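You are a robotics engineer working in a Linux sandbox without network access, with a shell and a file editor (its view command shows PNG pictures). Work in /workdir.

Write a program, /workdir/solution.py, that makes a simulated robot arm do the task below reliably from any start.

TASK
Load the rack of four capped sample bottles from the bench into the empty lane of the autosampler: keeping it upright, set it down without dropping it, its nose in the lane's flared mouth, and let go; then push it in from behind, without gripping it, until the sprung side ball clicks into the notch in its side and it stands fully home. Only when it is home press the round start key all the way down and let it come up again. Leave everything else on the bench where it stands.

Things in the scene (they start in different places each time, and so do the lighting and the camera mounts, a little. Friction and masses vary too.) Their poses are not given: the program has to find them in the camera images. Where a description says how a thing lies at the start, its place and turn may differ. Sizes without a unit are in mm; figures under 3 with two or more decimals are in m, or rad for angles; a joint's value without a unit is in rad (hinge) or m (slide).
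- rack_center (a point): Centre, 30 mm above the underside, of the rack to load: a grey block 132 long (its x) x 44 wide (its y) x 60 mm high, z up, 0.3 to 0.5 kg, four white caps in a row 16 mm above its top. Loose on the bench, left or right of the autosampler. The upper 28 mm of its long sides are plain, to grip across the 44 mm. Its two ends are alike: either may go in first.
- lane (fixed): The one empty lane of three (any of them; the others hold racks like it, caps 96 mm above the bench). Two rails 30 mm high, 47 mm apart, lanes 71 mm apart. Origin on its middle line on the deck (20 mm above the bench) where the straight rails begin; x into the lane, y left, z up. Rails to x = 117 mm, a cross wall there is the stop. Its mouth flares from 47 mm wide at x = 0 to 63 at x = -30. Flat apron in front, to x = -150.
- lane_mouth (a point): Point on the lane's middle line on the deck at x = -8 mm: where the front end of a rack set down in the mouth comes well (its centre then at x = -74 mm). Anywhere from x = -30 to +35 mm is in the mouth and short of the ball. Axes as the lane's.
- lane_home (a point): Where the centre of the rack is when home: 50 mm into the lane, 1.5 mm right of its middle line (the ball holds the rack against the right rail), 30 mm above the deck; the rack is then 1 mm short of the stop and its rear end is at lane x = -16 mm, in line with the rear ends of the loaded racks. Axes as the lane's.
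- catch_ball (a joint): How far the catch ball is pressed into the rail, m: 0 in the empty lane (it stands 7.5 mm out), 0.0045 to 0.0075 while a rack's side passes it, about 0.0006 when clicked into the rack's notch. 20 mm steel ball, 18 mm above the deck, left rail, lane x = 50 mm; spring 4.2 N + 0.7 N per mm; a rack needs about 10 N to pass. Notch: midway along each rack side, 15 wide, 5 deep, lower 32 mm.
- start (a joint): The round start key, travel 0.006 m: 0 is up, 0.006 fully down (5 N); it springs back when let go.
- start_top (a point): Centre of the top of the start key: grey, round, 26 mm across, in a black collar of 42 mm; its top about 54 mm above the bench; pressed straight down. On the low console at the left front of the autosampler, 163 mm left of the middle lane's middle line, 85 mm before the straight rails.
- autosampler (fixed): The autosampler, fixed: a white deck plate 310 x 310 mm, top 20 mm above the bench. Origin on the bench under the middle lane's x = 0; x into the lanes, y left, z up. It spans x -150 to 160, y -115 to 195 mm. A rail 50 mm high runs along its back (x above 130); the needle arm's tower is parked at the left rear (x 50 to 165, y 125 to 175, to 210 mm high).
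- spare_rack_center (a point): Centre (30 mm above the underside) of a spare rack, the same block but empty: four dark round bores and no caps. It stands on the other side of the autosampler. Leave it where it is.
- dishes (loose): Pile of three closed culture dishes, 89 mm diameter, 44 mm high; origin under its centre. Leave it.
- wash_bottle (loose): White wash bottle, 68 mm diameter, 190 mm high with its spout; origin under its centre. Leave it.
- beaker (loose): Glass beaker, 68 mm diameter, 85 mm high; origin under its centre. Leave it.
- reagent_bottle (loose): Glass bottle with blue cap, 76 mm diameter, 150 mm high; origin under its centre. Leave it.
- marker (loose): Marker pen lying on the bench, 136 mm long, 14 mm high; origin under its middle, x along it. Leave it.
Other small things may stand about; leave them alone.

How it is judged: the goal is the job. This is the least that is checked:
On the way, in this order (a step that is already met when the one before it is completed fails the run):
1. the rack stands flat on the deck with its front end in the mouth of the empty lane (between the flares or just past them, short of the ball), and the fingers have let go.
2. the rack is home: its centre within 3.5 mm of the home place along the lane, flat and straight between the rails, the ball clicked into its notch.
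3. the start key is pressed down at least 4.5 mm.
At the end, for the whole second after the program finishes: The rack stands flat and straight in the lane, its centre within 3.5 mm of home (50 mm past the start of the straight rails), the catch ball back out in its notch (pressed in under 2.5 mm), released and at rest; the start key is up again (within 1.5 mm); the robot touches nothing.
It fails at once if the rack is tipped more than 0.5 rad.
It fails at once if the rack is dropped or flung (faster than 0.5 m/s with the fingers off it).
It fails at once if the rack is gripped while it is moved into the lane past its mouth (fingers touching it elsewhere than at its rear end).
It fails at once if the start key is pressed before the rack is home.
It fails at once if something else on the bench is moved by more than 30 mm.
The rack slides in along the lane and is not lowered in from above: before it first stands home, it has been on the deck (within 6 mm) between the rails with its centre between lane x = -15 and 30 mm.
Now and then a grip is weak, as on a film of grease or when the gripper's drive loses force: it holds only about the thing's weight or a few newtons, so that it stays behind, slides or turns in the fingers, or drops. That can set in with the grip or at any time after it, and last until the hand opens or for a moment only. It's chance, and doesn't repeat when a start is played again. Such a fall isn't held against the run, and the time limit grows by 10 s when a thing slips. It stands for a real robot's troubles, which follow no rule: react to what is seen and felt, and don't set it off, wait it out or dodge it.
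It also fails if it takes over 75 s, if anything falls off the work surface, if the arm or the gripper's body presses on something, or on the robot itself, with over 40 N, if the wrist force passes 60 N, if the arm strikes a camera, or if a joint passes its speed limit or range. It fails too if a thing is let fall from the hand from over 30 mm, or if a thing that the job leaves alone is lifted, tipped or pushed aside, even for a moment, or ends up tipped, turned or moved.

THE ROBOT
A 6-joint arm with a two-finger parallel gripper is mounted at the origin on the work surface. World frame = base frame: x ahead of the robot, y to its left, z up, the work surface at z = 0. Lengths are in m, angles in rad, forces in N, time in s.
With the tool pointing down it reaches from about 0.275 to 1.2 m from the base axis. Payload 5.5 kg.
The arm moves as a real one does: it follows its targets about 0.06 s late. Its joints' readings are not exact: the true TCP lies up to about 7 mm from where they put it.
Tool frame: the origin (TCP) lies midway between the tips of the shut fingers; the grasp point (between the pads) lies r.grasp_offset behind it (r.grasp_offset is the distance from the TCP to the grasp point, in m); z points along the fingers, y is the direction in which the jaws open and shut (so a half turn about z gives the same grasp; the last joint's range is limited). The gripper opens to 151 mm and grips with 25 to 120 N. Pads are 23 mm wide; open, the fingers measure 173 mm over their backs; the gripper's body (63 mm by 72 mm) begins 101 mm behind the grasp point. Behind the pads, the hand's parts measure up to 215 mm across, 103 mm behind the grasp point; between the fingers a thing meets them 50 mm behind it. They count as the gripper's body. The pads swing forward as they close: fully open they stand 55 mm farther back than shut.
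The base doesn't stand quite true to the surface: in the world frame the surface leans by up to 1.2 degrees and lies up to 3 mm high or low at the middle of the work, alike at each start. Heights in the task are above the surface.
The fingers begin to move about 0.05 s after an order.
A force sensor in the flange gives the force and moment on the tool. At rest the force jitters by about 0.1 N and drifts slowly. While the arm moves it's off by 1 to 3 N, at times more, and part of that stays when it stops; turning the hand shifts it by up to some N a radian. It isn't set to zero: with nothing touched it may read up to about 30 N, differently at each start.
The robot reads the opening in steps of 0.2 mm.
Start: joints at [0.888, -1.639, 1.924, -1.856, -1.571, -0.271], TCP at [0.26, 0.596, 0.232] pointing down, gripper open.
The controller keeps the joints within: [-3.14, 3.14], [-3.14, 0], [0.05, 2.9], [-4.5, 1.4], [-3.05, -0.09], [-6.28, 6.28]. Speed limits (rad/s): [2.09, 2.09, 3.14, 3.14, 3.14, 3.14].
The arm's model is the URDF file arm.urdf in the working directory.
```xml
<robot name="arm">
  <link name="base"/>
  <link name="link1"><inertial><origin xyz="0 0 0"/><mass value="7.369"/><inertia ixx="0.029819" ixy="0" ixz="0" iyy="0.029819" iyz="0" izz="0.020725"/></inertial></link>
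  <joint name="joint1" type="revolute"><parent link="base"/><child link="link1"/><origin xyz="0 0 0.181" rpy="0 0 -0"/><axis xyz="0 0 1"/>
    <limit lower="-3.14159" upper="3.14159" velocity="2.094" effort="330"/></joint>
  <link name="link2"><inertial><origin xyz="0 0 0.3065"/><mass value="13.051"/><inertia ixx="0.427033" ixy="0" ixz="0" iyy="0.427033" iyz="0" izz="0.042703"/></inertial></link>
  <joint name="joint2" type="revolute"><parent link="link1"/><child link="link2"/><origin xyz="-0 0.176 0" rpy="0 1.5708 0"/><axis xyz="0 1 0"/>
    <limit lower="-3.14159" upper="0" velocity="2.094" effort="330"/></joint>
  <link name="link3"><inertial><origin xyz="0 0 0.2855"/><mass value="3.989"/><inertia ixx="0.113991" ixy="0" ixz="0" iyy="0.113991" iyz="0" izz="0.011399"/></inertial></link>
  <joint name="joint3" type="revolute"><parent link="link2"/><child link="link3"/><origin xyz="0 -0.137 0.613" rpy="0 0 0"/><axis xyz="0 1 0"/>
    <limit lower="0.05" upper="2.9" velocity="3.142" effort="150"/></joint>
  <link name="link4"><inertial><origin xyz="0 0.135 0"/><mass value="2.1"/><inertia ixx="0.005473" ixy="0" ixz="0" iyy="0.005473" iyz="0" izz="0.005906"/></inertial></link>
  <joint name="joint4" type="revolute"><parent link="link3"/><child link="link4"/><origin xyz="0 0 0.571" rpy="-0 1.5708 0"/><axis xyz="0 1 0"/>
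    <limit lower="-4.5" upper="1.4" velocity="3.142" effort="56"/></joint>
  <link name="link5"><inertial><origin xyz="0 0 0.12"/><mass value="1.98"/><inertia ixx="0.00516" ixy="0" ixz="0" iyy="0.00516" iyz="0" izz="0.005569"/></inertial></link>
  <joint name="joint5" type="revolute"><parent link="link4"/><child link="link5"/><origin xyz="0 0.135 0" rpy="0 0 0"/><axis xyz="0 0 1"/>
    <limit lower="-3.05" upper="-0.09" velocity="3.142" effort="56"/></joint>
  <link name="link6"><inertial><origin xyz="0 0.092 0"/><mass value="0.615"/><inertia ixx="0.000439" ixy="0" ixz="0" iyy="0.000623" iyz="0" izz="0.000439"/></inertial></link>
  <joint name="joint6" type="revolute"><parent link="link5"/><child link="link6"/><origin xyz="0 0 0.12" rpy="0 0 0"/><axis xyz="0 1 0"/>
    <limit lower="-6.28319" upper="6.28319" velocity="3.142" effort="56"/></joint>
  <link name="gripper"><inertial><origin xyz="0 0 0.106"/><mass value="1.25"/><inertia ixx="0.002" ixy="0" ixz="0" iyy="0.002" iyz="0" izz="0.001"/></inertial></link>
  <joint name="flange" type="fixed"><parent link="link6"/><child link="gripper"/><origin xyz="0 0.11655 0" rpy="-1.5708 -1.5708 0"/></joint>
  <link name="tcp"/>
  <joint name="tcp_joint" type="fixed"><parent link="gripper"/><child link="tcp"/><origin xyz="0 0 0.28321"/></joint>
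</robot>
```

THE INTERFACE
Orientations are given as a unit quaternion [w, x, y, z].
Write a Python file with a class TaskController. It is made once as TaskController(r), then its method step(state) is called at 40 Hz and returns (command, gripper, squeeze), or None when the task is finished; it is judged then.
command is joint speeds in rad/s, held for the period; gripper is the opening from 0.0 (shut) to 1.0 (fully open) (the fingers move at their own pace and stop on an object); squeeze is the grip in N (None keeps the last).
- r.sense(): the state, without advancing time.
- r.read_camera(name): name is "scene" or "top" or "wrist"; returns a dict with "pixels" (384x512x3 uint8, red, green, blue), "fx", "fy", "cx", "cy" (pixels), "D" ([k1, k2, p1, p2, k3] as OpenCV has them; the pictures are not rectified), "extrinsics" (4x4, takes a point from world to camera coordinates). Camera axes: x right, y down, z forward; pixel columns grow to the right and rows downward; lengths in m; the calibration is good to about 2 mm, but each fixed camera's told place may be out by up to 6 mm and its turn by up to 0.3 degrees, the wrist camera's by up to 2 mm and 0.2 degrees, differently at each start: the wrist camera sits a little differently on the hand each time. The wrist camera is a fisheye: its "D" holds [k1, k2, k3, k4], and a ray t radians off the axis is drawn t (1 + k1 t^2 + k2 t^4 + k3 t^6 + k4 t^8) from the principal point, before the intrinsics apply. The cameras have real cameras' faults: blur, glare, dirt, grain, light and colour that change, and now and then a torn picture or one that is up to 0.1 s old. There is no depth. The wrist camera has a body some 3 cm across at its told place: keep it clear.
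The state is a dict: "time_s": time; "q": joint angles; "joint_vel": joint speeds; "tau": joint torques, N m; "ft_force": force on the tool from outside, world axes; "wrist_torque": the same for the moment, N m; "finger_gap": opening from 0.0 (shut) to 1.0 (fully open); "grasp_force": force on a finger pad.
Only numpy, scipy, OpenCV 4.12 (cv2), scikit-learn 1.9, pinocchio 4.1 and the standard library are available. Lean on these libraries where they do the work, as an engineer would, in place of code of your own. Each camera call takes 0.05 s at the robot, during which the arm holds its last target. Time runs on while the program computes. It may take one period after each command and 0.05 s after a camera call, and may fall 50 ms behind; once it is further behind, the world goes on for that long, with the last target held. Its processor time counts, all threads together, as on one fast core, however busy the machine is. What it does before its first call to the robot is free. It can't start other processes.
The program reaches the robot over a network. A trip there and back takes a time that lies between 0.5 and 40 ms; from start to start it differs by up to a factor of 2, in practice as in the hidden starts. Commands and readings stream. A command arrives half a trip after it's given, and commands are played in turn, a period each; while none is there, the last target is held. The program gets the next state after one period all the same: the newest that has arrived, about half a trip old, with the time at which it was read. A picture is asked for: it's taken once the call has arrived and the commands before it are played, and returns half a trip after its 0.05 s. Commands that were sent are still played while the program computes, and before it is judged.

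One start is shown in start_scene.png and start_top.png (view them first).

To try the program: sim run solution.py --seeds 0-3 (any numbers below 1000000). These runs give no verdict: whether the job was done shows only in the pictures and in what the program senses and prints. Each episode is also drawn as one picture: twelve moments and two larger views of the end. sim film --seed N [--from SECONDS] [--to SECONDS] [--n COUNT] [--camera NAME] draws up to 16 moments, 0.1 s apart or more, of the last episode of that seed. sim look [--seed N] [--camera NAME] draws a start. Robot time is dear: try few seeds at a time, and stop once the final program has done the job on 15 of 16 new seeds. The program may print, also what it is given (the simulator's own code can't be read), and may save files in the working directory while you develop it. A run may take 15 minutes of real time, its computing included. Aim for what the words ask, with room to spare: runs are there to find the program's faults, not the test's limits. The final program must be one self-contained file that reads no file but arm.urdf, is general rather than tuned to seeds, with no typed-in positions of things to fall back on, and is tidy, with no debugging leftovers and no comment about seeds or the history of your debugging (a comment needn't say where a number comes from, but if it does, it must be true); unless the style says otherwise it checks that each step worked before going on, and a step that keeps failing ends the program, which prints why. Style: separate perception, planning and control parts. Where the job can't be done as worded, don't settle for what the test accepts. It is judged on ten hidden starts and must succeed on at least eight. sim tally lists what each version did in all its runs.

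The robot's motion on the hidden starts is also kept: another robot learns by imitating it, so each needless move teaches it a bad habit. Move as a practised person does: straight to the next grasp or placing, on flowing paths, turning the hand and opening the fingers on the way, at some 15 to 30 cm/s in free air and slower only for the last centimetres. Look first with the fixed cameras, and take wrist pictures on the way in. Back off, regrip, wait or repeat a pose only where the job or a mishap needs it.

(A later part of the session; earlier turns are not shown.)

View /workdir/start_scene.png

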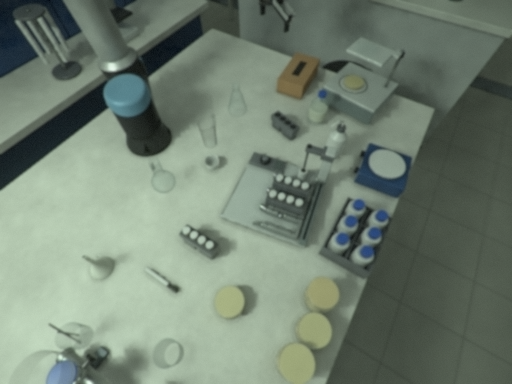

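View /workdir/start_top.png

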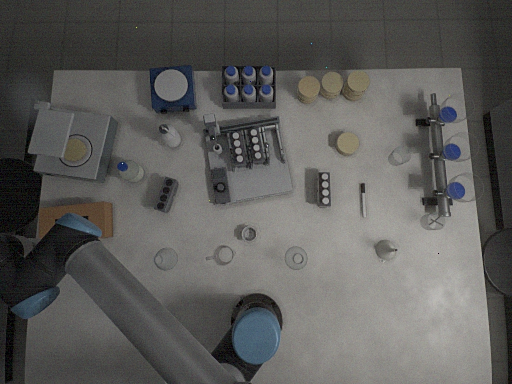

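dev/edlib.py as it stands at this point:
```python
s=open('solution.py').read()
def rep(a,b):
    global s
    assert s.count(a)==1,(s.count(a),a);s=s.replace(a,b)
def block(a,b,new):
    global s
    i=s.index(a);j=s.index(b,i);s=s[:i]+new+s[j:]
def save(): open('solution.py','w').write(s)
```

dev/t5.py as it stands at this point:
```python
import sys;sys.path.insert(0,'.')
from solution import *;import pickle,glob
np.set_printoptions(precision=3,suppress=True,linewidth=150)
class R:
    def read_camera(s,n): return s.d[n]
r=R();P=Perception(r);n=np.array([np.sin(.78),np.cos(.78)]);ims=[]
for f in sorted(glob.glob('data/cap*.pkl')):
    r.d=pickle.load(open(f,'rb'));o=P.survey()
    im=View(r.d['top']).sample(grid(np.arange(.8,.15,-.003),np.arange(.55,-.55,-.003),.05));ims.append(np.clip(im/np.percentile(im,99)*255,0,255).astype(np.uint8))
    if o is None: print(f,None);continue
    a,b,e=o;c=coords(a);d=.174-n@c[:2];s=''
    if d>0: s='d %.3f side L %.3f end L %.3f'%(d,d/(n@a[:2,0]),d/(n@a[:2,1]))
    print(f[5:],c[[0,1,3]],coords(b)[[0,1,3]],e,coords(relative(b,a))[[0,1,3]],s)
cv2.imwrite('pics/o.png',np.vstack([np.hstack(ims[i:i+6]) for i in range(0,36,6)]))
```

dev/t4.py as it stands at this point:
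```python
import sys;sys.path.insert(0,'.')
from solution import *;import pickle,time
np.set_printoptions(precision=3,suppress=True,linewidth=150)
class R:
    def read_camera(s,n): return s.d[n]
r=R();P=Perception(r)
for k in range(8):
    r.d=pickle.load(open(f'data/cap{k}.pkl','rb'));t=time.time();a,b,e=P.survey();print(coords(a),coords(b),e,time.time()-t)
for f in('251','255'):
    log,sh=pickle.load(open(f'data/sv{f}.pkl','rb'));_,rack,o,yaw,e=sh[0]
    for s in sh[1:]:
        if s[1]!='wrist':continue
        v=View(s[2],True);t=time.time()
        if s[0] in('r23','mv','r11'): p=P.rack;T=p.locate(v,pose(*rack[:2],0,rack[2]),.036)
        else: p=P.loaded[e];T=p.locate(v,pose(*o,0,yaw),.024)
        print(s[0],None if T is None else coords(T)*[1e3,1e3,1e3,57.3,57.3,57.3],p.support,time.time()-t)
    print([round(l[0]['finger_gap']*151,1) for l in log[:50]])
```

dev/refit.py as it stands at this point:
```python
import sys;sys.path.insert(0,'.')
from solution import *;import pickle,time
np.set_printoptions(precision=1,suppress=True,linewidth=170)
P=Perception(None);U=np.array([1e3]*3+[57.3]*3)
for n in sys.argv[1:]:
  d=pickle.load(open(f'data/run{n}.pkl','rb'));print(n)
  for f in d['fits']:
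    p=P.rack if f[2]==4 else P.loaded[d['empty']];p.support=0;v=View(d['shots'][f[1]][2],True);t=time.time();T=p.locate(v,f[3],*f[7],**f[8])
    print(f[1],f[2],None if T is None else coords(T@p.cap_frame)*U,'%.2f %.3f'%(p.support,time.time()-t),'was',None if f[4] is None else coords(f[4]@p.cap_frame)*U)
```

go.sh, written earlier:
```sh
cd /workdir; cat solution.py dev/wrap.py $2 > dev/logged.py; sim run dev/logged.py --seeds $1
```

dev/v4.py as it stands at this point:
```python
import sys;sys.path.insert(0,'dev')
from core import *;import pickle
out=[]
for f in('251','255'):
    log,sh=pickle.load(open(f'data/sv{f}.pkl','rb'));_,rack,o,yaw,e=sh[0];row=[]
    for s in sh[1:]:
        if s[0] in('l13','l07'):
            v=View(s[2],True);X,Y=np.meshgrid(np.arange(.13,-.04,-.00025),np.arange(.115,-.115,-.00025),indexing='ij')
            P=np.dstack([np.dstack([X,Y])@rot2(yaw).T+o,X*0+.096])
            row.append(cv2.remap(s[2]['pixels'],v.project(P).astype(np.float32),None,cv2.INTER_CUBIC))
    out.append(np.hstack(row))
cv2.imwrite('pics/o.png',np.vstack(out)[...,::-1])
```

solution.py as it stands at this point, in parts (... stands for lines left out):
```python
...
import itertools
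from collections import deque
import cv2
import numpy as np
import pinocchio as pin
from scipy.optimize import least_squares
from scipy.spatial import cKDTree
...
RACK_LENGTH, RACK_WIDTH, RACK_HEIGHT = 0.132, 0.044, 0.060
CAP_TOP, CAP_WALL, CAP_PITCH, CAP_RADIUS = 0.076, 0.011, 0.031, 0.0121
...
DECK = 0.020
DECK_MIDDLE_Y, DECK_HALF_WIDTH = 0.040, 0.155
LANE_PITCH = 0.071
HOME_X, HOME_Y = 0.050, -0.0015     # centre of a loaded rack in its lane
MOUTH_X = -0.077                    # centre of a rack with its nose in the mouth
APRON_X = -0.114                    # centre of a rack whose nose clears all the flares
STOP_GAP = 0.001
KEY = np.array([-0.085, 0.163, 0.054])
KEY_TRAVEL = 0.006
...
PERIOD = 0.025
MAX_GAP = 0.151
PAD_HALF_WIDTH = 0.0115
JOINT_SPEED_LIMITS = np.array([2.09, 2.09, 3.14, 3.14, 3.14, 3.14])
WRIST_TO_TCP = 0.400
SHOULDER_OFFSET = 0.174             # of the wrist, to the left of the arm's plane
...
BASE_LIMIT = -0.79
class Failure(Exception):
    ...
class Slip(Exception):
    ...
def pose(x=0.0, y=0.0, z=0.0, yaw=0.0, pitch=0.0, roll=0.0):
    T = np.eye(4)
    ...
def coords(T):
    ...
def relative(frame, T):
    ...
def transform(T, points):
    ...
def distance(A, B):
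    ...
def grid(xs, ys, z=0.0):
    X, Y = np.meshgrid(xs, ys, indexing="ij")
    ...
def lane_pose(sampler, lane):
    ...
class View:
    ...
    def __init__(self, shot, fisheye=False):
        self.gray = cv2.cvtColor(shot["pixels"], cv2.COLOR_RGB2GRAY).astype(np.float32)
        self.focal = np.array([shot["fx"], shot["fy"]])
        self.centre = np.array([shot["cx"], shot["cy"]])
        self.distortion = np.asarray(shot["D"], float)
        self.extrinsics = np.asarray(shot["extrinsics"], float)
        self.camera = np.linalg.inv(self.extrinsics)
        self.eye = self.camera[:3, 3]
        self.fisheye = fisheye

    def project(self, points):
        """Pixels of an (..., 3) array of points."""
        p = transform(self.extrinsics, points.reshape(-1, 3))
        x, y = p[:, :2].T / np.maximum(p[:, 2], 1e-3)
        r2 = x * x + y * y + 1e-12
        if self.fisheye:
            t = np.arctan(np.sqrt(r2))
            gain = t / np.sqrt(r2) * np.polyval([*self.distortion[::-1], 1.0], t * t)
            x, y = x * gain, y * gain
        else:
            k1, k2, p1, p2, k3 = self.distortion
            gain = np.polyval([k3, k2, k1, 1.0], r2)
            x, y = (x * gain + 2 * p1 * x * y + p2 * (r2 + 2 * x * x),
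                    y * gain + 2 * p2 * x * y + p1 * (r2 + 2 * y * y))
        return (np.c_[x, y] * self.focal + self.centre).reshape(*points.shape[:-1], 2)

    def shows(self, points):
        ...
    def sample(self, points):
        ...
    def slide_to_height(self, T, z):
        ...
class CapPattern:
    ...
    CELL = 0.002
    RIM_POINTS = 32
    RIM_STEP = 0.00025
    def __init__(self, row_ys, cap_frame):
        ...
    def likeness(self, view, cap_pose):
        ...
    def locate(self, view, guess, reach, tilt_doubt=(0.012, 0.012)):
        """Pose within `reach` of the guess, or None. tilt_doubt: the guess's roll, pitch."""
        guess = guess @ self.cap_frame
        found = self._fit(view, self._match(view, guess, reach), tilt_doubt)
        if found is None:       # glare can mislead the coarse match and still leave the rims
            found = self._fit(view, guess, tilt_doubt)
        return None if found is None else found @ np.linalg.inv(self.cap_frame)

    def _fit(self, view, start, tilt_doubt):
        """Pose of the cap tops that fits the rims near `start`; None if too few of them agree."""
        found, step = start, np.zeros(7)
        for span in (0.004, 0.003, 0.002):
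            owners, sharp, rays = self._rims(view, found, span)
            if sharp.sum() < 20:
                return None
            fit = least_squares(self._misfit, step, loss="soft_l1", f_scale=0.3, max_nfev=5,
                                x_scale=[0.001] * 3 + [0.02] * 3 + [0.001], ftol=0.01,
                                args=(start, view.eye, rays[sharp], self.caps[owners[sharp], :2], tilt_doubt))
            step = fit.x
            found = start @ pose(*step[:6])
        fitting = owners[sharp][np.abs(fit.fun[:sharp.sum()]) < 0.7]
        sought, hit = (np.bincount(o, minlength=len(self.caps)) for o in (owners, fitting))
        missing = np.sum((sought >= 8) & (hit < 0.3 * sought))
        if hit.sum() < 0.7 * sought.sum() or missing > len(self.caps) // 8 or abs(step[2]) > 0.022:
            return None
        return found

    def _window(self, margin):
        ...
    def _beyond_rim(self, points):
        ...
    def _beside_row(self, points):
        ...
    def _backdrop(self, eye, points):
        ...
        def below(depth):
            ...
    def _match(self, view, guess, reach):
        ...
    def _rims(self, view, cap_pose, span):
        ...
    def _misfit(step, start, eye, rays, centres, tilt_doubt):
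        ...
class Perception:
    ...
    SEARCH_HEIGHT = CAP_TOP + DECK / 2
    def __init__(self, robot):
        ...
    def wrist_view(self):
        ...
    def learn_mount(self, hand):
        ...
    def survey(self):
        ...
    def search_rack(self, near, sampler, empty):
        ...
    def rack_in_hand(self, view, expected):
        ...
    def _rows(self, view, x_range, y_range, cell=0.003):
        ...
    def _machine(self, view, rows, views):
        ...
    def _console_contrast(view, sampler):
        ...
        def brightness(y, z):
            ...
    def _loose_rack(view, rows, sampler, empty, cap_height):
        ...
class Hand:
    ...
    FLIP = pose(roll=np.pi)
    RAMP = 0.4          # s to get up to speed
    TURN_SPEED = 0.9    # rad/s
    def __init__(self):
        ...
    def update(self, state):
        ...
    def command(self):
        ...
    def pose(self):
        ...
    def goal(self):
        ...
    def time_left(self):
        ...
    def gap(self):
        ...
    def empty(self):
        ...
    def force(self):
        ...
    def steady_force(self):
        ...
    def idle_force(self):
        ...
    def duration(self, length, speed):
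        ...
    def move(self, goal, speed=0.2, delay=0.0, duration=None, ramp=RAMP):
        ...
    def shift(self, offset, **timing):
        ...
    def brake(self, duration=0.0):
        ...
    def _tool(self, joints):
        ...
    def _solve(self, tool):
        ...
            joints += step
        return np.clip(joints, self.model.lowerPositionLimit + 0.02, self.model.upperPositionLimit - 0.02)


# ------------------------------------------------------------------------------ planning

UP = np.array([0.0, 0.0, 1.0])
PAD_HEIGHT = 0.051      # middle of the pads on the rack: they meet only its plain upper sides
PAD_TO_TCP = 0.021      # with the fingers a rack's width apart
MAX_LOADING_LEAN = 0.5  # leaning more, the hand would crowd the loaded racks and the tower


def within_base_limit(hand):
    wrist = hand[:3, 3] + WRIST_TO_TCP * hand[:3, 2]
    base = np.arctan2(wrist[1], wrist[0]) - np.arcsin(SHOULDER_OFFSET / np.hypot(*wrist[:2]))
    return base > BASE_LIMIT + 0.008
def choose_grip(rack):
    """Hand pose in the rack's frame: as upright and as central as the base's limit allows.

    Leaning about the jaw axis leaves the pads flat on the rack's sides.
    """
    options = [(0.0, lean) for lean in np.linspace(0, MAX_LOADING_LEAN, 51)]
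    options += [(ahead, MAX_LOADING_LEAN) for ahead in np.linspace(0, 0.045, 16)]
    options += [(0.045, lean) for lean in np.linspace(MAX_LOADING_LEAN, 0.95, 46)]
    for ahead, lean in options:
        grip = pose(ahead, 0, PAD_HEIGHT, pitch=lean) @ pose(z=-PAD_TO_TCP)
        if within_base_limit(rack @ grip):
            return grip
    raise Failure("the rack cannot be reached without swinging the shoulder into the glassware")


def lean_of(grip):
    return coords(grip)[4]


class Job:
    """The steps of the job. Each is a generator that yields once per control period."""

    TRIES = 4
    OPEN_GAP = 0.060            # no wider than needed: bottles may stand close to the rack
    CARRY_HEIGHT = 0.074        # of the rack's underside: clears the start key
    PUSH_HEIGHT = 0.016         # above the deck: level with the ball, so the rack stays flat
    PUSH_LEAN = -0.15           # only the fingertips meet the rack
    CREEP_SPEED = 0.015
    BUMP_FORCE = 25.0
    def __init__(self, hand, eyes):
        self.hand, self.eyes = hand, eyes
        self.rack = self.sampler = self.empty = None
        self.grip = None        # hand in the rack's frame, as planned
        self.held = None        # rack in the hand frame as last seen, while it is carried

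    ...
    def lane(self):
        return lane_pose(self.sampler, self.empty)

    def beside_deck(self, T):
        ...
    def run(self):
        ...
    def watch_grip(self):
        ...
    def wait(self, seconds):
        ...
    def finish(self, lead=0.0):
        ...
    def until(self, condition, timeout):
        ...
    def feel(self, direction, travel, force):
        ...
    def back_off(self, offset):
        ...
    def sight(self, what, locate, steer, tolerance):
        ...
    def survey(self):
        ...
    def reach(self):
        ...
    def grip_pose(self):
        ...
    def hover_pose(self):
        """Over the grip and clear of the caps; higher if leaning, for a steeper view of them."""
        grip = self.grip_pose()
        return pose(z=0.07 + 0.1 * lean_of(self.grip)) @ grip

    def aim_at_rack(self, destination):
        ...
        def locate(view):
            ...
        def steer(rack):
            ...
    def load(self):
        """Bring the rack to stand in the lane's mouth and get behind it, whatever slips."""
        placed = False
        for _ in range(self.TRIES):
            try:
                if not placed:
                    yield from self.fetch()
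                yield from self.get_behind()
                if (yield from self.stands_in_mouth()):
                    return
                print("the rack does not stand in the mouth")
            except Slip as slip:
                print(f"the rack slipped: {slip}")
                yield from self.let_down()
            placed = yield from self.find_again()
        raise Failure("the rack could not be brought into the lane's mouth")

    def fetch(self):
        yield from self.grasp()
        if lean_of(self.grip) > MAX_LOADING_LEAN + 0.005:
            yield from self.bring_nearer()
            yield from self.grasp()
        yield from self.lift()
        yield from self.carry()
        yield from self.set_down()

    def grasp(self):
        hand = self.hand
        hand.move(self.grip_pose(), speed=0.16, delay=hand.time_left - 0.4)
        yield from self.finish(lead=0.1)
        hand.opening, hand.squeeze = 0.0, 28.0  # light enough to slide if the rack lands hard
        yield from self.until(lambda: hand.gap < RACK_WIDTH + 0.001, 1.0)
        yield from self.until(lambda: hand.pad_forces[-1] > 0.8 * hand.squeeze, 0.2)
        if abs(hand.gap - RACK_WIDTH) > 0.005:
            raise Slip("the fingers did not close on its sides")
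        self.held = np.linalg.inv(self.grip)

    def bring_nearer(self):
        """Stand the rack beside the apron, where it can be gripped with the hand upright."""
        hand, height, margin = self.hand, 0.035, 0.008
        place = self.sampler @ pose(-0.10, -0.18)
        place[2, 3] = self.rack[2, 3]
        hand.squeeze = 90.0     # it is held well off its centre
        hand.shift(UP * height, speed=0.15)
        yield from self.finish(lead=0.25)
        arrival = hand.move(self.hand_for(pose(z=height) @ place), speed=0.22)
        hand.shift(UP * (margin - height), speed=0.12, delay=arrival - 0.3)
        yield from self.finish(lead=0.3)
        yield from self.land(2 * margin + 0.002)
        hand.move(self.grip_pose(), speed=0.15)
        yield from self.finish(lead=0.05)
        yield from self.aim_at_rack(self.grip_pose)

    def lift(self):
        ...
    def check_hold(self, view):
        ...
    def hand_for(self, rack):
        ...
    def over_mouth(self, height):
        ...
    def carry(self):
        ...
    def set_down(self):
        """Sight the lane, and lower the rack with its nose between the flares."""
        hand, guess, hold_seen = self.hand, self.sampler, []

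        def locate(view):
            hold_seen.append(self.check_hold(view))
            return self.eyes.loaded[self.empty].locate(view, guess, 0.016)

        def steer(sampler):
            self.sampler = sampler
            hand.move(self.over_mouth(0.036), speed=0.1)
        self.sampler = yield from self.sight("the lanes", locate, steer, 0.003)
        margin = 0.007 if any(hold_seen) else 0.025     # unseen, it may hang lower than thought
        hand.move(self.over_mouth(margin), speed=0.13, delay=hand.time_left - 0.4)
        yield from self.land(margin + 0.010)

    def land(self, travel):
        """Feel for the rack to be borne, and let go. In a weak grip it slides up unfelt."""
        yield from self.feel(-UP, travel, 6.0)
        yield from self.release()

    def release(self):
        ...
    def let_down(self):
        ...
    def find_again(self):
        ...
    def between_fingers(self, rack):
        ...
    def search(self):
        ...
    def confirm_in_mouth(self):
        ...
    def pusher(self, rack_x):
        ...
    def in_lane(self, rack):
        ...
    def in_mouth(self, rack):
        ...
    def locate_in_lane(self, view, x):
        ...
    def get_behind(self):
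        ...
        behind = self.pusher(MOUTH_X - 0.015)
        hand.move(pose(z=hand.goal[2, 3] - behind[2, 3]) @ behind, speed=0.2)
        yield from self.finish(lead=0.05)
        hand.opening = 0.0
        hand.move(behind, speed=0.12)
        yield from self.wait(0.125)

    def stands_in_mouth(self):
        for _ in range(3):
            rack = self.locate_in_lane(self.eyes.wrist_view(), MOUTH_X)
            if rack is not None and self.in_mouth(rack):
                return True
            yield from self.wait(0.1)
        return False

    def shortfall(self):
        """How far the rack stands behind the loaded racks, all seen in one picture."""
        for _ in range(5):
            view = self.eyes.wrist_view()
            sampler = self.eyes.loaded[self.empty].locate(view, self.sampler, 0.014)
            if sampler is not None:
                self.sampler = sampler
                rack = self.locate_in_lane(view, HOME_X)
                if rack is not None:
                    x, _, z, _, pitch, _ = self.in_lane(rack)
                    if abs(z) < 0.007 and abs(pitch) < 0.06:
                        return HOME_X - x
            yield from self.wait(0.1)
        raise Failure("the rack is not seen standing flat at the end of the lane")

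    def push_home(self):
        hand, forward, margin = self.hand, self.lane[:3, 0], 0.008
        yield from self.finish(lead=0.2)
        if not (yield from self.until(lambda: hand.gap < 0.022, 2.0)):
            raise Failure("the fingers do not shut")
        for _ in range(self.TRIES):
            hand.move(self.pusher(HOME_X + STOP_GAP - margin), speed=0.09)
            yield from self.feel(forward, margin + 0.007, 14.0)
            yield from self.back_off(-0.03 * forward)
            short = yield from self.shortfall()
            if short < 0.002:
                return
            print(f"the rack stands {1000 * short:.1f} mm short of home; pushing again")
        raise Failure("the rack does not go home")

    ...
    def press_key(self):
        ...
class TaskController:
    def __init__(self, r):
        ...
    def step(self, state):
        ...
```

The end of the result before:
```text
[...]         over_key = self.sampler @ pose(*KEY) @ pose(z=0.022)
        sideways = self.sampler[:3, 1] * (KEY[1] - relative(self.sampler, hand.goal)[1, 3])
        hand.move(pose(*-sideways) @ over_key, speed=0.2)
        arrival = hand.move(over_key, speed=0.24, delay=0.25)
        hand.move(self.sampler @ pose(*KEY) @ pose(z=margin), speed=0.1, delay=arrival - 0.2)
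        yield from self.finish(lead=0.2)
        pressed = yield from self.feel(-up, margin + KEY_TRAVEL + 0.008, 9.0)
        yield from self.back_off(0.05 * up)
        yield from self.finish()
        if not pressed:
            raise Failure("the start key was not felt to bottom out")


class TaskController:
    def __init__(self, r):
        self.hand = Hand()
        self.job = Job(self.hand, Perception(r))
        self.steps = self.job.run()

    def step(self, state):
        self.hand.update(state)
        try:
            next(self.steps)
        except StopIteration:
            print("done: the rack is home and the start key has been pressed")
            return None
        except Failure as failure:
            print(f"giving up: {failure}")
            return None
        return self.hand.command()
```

```bash
cd /workdir; cat > dev/ed9.py <<'E'
from edlib import *
import edlib
block('''        self.focal = ''','''        self.distortion''','''        self.intrinsics = np.array([[shot["fx"], 0, shot["cx"]], [0, shot["fy"], shot["cy"]], [0, 0, 1.0]])
''')
block('''        x, y = p[:, :2].T''','''    def shows''','''        p[:, 2] = np.maximum(p[:, 2], 1e-3)
        if self.fisheye:
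            pixels = cv2.fisheye.distortPoints((p[:, :2] / p[:, 2:])[None], self.intrinsics, self.distortion)
        else:
            pixels, _ = cv2.projectPoints(p, np.zeros(3), np.zeros(3), self.intrinsics, self.distortion)
        return pixels.reshape(*points.shape[:-1], 2)

''')
rep("middle of the pads on the rack: they meet only its plain upper sides","of the pads' middle on the rack, for a grip on its plain upper sides")
rep("MAX_LOADING_LEAN = 0.5  # leaning more, the hand would crowd the loaded racks and the tower","MAX_OVERHANG = 0.2      # of the wrist, ahead of the rack: more would crowd the loaded racks and tower")
edlib.s=edlib.s.replace("MAX_LOADING_LEAN + 0.005","@@").replace("MAX_LOADING_LEAN","0.5")
rep("if lean_of(self.grip) > @@:","if along_rack(self.grip, WRIST_TO_TCP) > MAX_OVERHANG:")
rep('''def lean_of(grip):
    return coords(grip)[4]
''','''def along_rack(grip, behind_tcp):
    """How far ahead of the rack's centre a point on the hand's axis lies."""
    return grip[0, 3] + behind_tcp * grip[0, 2]
''')
rep("0.07 + 0.1 * lean_of(self.grip)","0.07 + 0.1 * coords(self.grip)[4]")
rep("        hand.squeeze = 90.0     # it is held well off its centre\n","")
rep('''            raise Slip("the fingers did not close on its sides")
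''','''            raise Slip("the fingers did not close on its sides")
        hand.squeeze += 1400 * along_rack(self.grip, PAD_TO_TCP)    # held off centre, it tends to turn
''')
edlib.s=edlib.s.replace("self.empty","self.empty_lane")
rep('''                if not placed:
                    yield from self.fetch()
                yield from self.get_behind()
                if (yield from self.stands_in_mouth()):''','''                if not placed:
                    placed = yield from self.fetch()
                yield from self.get_behind()
                if (yield from self.stands_in_mouth(if_unseen=placed)):''')
rep('''    def fetch(self):
''','''    def fetch(self):
        """Take the rack to the mouth. True if it was seen in the hand there and felt to land."""
''')
rep("        yield from self.set_down()\n","        return (yield from self.set_down())\n")
rep('''        yield from self.land(margin + 0.010)
''','''        return (yield from self.land(margin + 0.010)) and any(hold_seen)
''')
rep('''        yield from self.feel(-UP, travel, 6.0)
        yield from self.release()
''','''        felt = yield from self.feel(-UP, travel, 6.0)
        yield from self.release()
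        return felt
''')
block('    def stands_in_mouth','    def shortfall','''    def stands_in_mouth(self, if_unseen):
        verdict = if_unseen
        for _ in range(3):
            rack = self.locate_in_lane(self.eyes.wrist_view(), MOUTH_X)
            if rack is not None:
                verdict = self.in_mouth(rack)
                if verdict:
                    break
            yield from self.wait(0.1)
        return verdict

''')
rep('"""How far the rack stands behind the loaded racks, all seen in one picture."""','"""How far the rack stands behind the loaded racks, all seen in one picture; or None."""')
rep('''        raise Failure("the rack is not seen standing flat at the end of the lane")
''','''        return None
''')
block('''            yield from self.feel(forward''','''        raise Failure("the rack does not go home")''','''            resisted = yield from self.feel(forward, margin + 0.007, 14.0)
            at_stop = resisted and distance(hand.pose, self.pusher(HOME_X + STOP_GAP)) < 0.005
            yield from self.back_off(-0.03 * forward)
            short = yield from self.shortfall()
            if at_stop if short is None else short < 0.002:
                return
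            print("the rack is not home yet; pushing again")
''')
save()
E
PYTHONPATH=dev python3 dev/ed9.py; python3 dev/t5.py | md5sum;  python3 dev/t4.py 2>&1| head -9; python3 dev/refit.py 862241 | head; for k in 10 11 12 13 14 25 26 27 28 29 30 31 32 33; do sim look --seed $k --camera top; done | tail -2; ls pics | grep -i look
```

```text
f8df49d0a72ef7dcdad2d83c684bd04d  -
[ 0.414 -0.26  -0.    -0.363  0.     0.   ] [ 0.555 -0.057  0.     0.032 -0.     0.   ] 1 0.21567296981811523
[ 0.469  0.257  0.    -0.133  0.     0.   ] [ 0.572 -0.048  0.    -0.158  0.     0.   ] -1 0.21059322357177734
[ 0.407 -0.344 -0.    -0.332  0.     0.   ] [ 0.592 -0.05   0.    -0.181  0.     0.   ] -1 0.1803436279296875
[ 0.377 -0.253  0.    -0.16   0.     0.   ] [ 0.572  0.008  0.     0.186 -0.     0.   ] 0 0.181746244430542
[ 0.405 -0.244  0.     0.133 -0.     0.   ] [ 0.599 -0.035  0.    -0.167  0.     0.   ] 0 0.19350743293762207
[ 0.436  0.433 -0.     0.067 -0.     0.   ] [ 0.594 -0.014  0.    -0.084  0.     0.   ] -1 0.17926669120788574
[ 0.492  0.361  0.     0.096 -0.     0.   ] [ 0.579 -0.048  0.    -0.043  0.     0.   ] -1 0.20215368270874023
[ 0.52  -0.387  0.    -0.269  0.     0.   ] [ 0.585 -0.008  0.    -0.095  0.     0.   ] 1 0.19992685317993164
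Traceback (most recent call last):
862241
3 4 [ 396.3 -349.1   70.6  -19.5   -0.2    0. ] 0.00 0.038 was [ 396.3 -349.1   70.6  -19.5   -0.2    0. ]
4 4 [ 396.6 -349.1   71.3  -19.4   -0.1   -0. ] 0.00 0.041 was [ 396.6 -349.1   71.3  -19.4   -0.1   -0. ]
5 4 [ 448.3 -213.8   68.2  -10.2   -0.7    0. ] 0.00 0.038 was [ 448.3 -213.8   68.2  -10.2   -0.7    0. ]
6 4 [ 452.7 -214.8   71.8  -10.2   -0.3   -0. ] 0.00 0.040 was [ 452.7 -214.8   71.8  -10.2   -0.3   -0. ]
7 4 [ 454.  -214.8   73.5  -10.2   -0.5   -0. ] 0.00 0.035 was [ 454.  -214.8   73.5  -10.2   -0.5   -0. ]
8 4 [ 453.9 -215.6   89.   -10.2   -1.2    0. ] 0.00 0.031 was [ 453.9 -215.6   89.   -10.2   -1.2    0. ]
9 4 [ 485.1 -108.7  138.9  -10.3    0.     0. ] 0.00 0.027 was [ 485.1 -108.7  138.9  -10.3    0.     0. ]
9 8 [634.3 -67.9  97.8 -11.1  -0.2  -0.1] 0.00 0.043 was [634.3 -67.9  97.8 -11.1  -0.2  -0.1]
10 4 [ 494.6 -110.8  135.9  -10.7   -0.3   -0. ] 0.00 0.027 was [ 494.6 -110.8  135.9  -10.7   -0.3   -0. ]
picture: /workdir/pics/look_13.png
picture: /workdir/pics/look_14.png
look_1.png
look_10.png
look_11.png
look_12.png
look_13.png
look_14.png
look_2.png
look_3.png
look_4.png
look_5.png
look_6.png
look_7.png
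look_8.png
look_9.png
```

```bash
cd /workdir; python3 -c "
import cv2,numpy as np
S=[10,11,12,13,14,25,26,27,28,29,30,31,32,33];ims=[]
for k,s in enumerate(S):
    im=cv2.imread(f'pics/look_{k+1}.png');im=cv2.resize(im,(512,384))[50:290].copy();cv2.putText(im,str(s),(5,25),0,.9,(0,255,255),2);ims.append(im)
ims+=[ims[0]*0]*2
cv2.imwrite('pics/o.png',np.vstack([np.hstack(ims[i:i+4]) for i in range(0,16,4)]))"
```

View /workdir/pics/o.png

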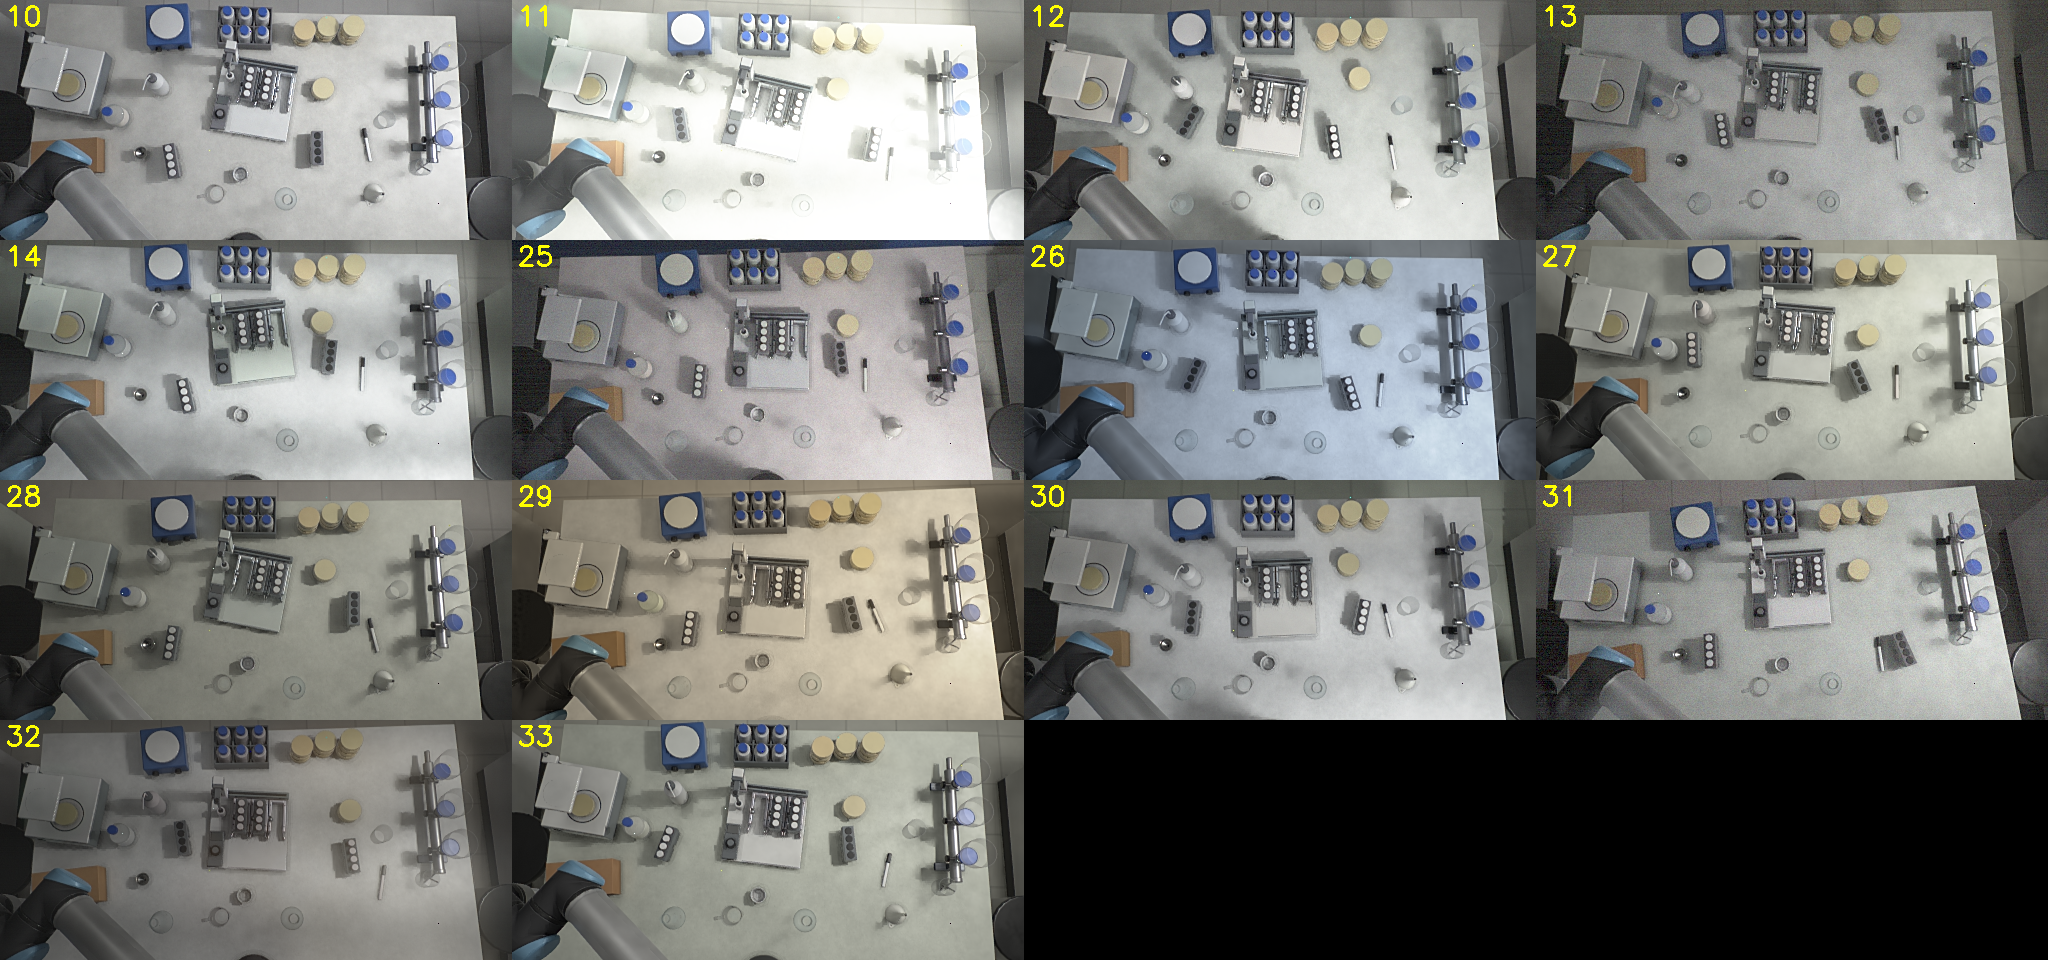

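```bash
cd /workdir; sh dev/go.sh 10,11,27,28,32 | tee dev/out.txt; sim tally | tail -2; for n in $(grep -o 'log [0-9]*' dev/out.txt | cut -c5-); do echo; python3 dev/an.py $n | grep -E 'fit|back_off|release|bring' | cut -c1-130; done
```

```text
seed 10: stopped at 17.91 s: the program stopped with an error, or used up its computing time (17.91 s)
  peaks (forces smoothed over 0.04 s; joint_speed as a share of its limit): {'wrist_N': 27.92, 'joint_speed': 0.35}
  printed:
    Traceback (most recent call last):
      File "/workdir/dev/logged.py", line 972, in step
        n='%06d'%(int(abs(s.shots[1][2]['extrinsics'][0,3])*1e9)%1000000);print('log',n,'lane',s.job.empty)
                                                                                               ^^^^^^^^^^^
    AttributeError: 'Job' object has no attribute 'empty'
    the rack slipped: it stayed behind or turned in the fingers
    done: the rack is home and the start key has been pressed
seed 11: stopped at 20.12 s: the program stopped with an error, or used up its computing time (20.12 s, 0.07 s of it while the program computed)
  peaks (forces smoothed over 0.04 s; joint_speed as a share of its limit): {'wrist_N': 27.97, 'joint_speed': 0.46}
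  printed:
    Traceback (most recent call last):
      File "/workdir/dev/logged.py", line 972, in step
        n='%06d'%(int(abs(s.shots[1][2]['extrinsics'][0,3])*1e9)%1000000);print('log',n,'lane',s.job.empty)
                                                                                               ^^^^^^^^^^^
    AttributeError: 'Job' object has no attribute 'empty'
    done: the rack is home and the start key has been pressed
seed 27: stopped at 14.17 s: the program stopped with an error, or used up its computing time (14.17 s)
  peaks (forces smoothed over 0.04 s; joint_speed as a share of its limit): {'wrist_N': 24.83, 'joint_speed': 0.37}
  printed:
    Traceback (most recent call last):
      File "/workdir/dev/logged.py", line 972, in step
        n='%06d'%(int(abs(s.shots[1][2]['extrinsics'][0,3])*1e9)%1000000);print('log',n,'lane',s.job.empty)
                                                                                               ^^^^^^^^^^^
    AttributeError: 'Job' object has no attribute 'empty'
    done: the rack is home and the start key has been pressed
seed 28: stopped at 13.03 s: the program stopped with an error, or used up its computing time (13.03 s)
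  peaks (forces smoothed over 0.04 s; joint_speed as a share of its limit): {'wrist_N': 26.46, 'joint_speed': 0.31}
  printed:
    Traceback (most recent call last):
      File "/workdir/dev/logged.py", line 972, in step
        n='%06d'%(int(abs(s.shots[1][2]['extrinsics'][0,3])*1e9)%1000000);print('log',n,'lane',s.job.empty)
                                                                                               ^^^^^^^^^^^
    AttributeError: 'Job' object has no attribute 'empty'
    done: the rack is home and the start key has been pressed
seed 32: stopped at 17.13 s: the program stopped with an error, or used up its computing time (17.13 s)
  peaks (forces smoothed over 0.04 s; joint_speed as a share of its limit): {'wrist_N': 29.58, 'joint_speed': 0.52}
  printed:
    Traceback (most recent call last):
      File "/workdir/dev/logged.py", line 972, in step
        n='%06d'%(int(abs(s.shots[1][2]['extrinsics'][0,3])*1e9)%1000000);print('log',n,'lane',s.job.empty)
                                                                                               ^^^^^^^^^^^
    AttributeError: 'Job' object has no attribute 'empty'
    done: the rack is home and the start key has been pressed
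seed 10 drawn, picture: /workdir/pics/film_66_10.png
seed 11 drawn, picture: /workdir/pics/film_66_11.png
seed 27 drawn, picture: /workdir/pics/film_66_27.png
seed 28 drawn, picture: /workdir/pics/film_66_28.png
seed 32 drawn, picture: /workdir/pics/film_66_32.png
5 run
version 19, dev/logged.py: 5 runs, on seeds 10-11,27-28,32; peak wrist force 30 N, highest fall 0 mm, largest shift of a thing to be left alone 24 mm
The program as it stands hasn't run.
```

View /workdir/pics/film_66_10.png

```bash
cd /workdir; sed -i 's/s.job.empty/s.job.empty_lane/g' dev/wrap.py; for k in 10 11 27 28 32; do sim film --seed $k --camera top --n 2; done; sim film --seed 10 --from 2 --to 6.5 --n 16 --camera wrist
```

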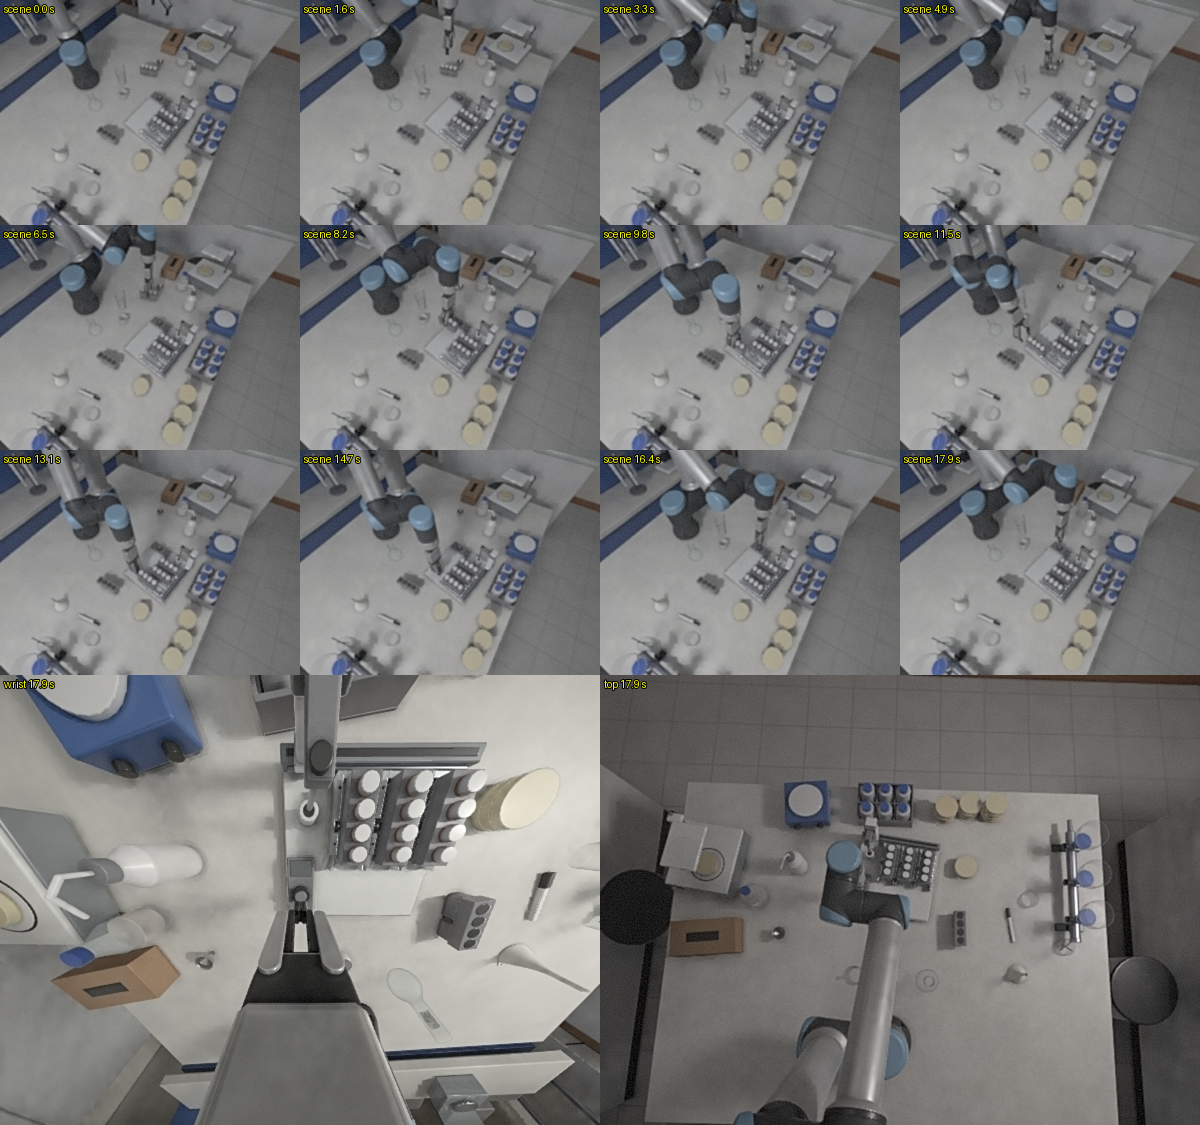

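```text
picture: /workdir/pics/part_3_10.png
picture: /workdir/pics/part_4_11.png
picture: /workdir/pics/part_5_27.png
picture: /workdir/pics/part_6_28.png
picture: /workdir/pics/part_7_32.png
picture: /workdir/pics/part_8_10.png
```

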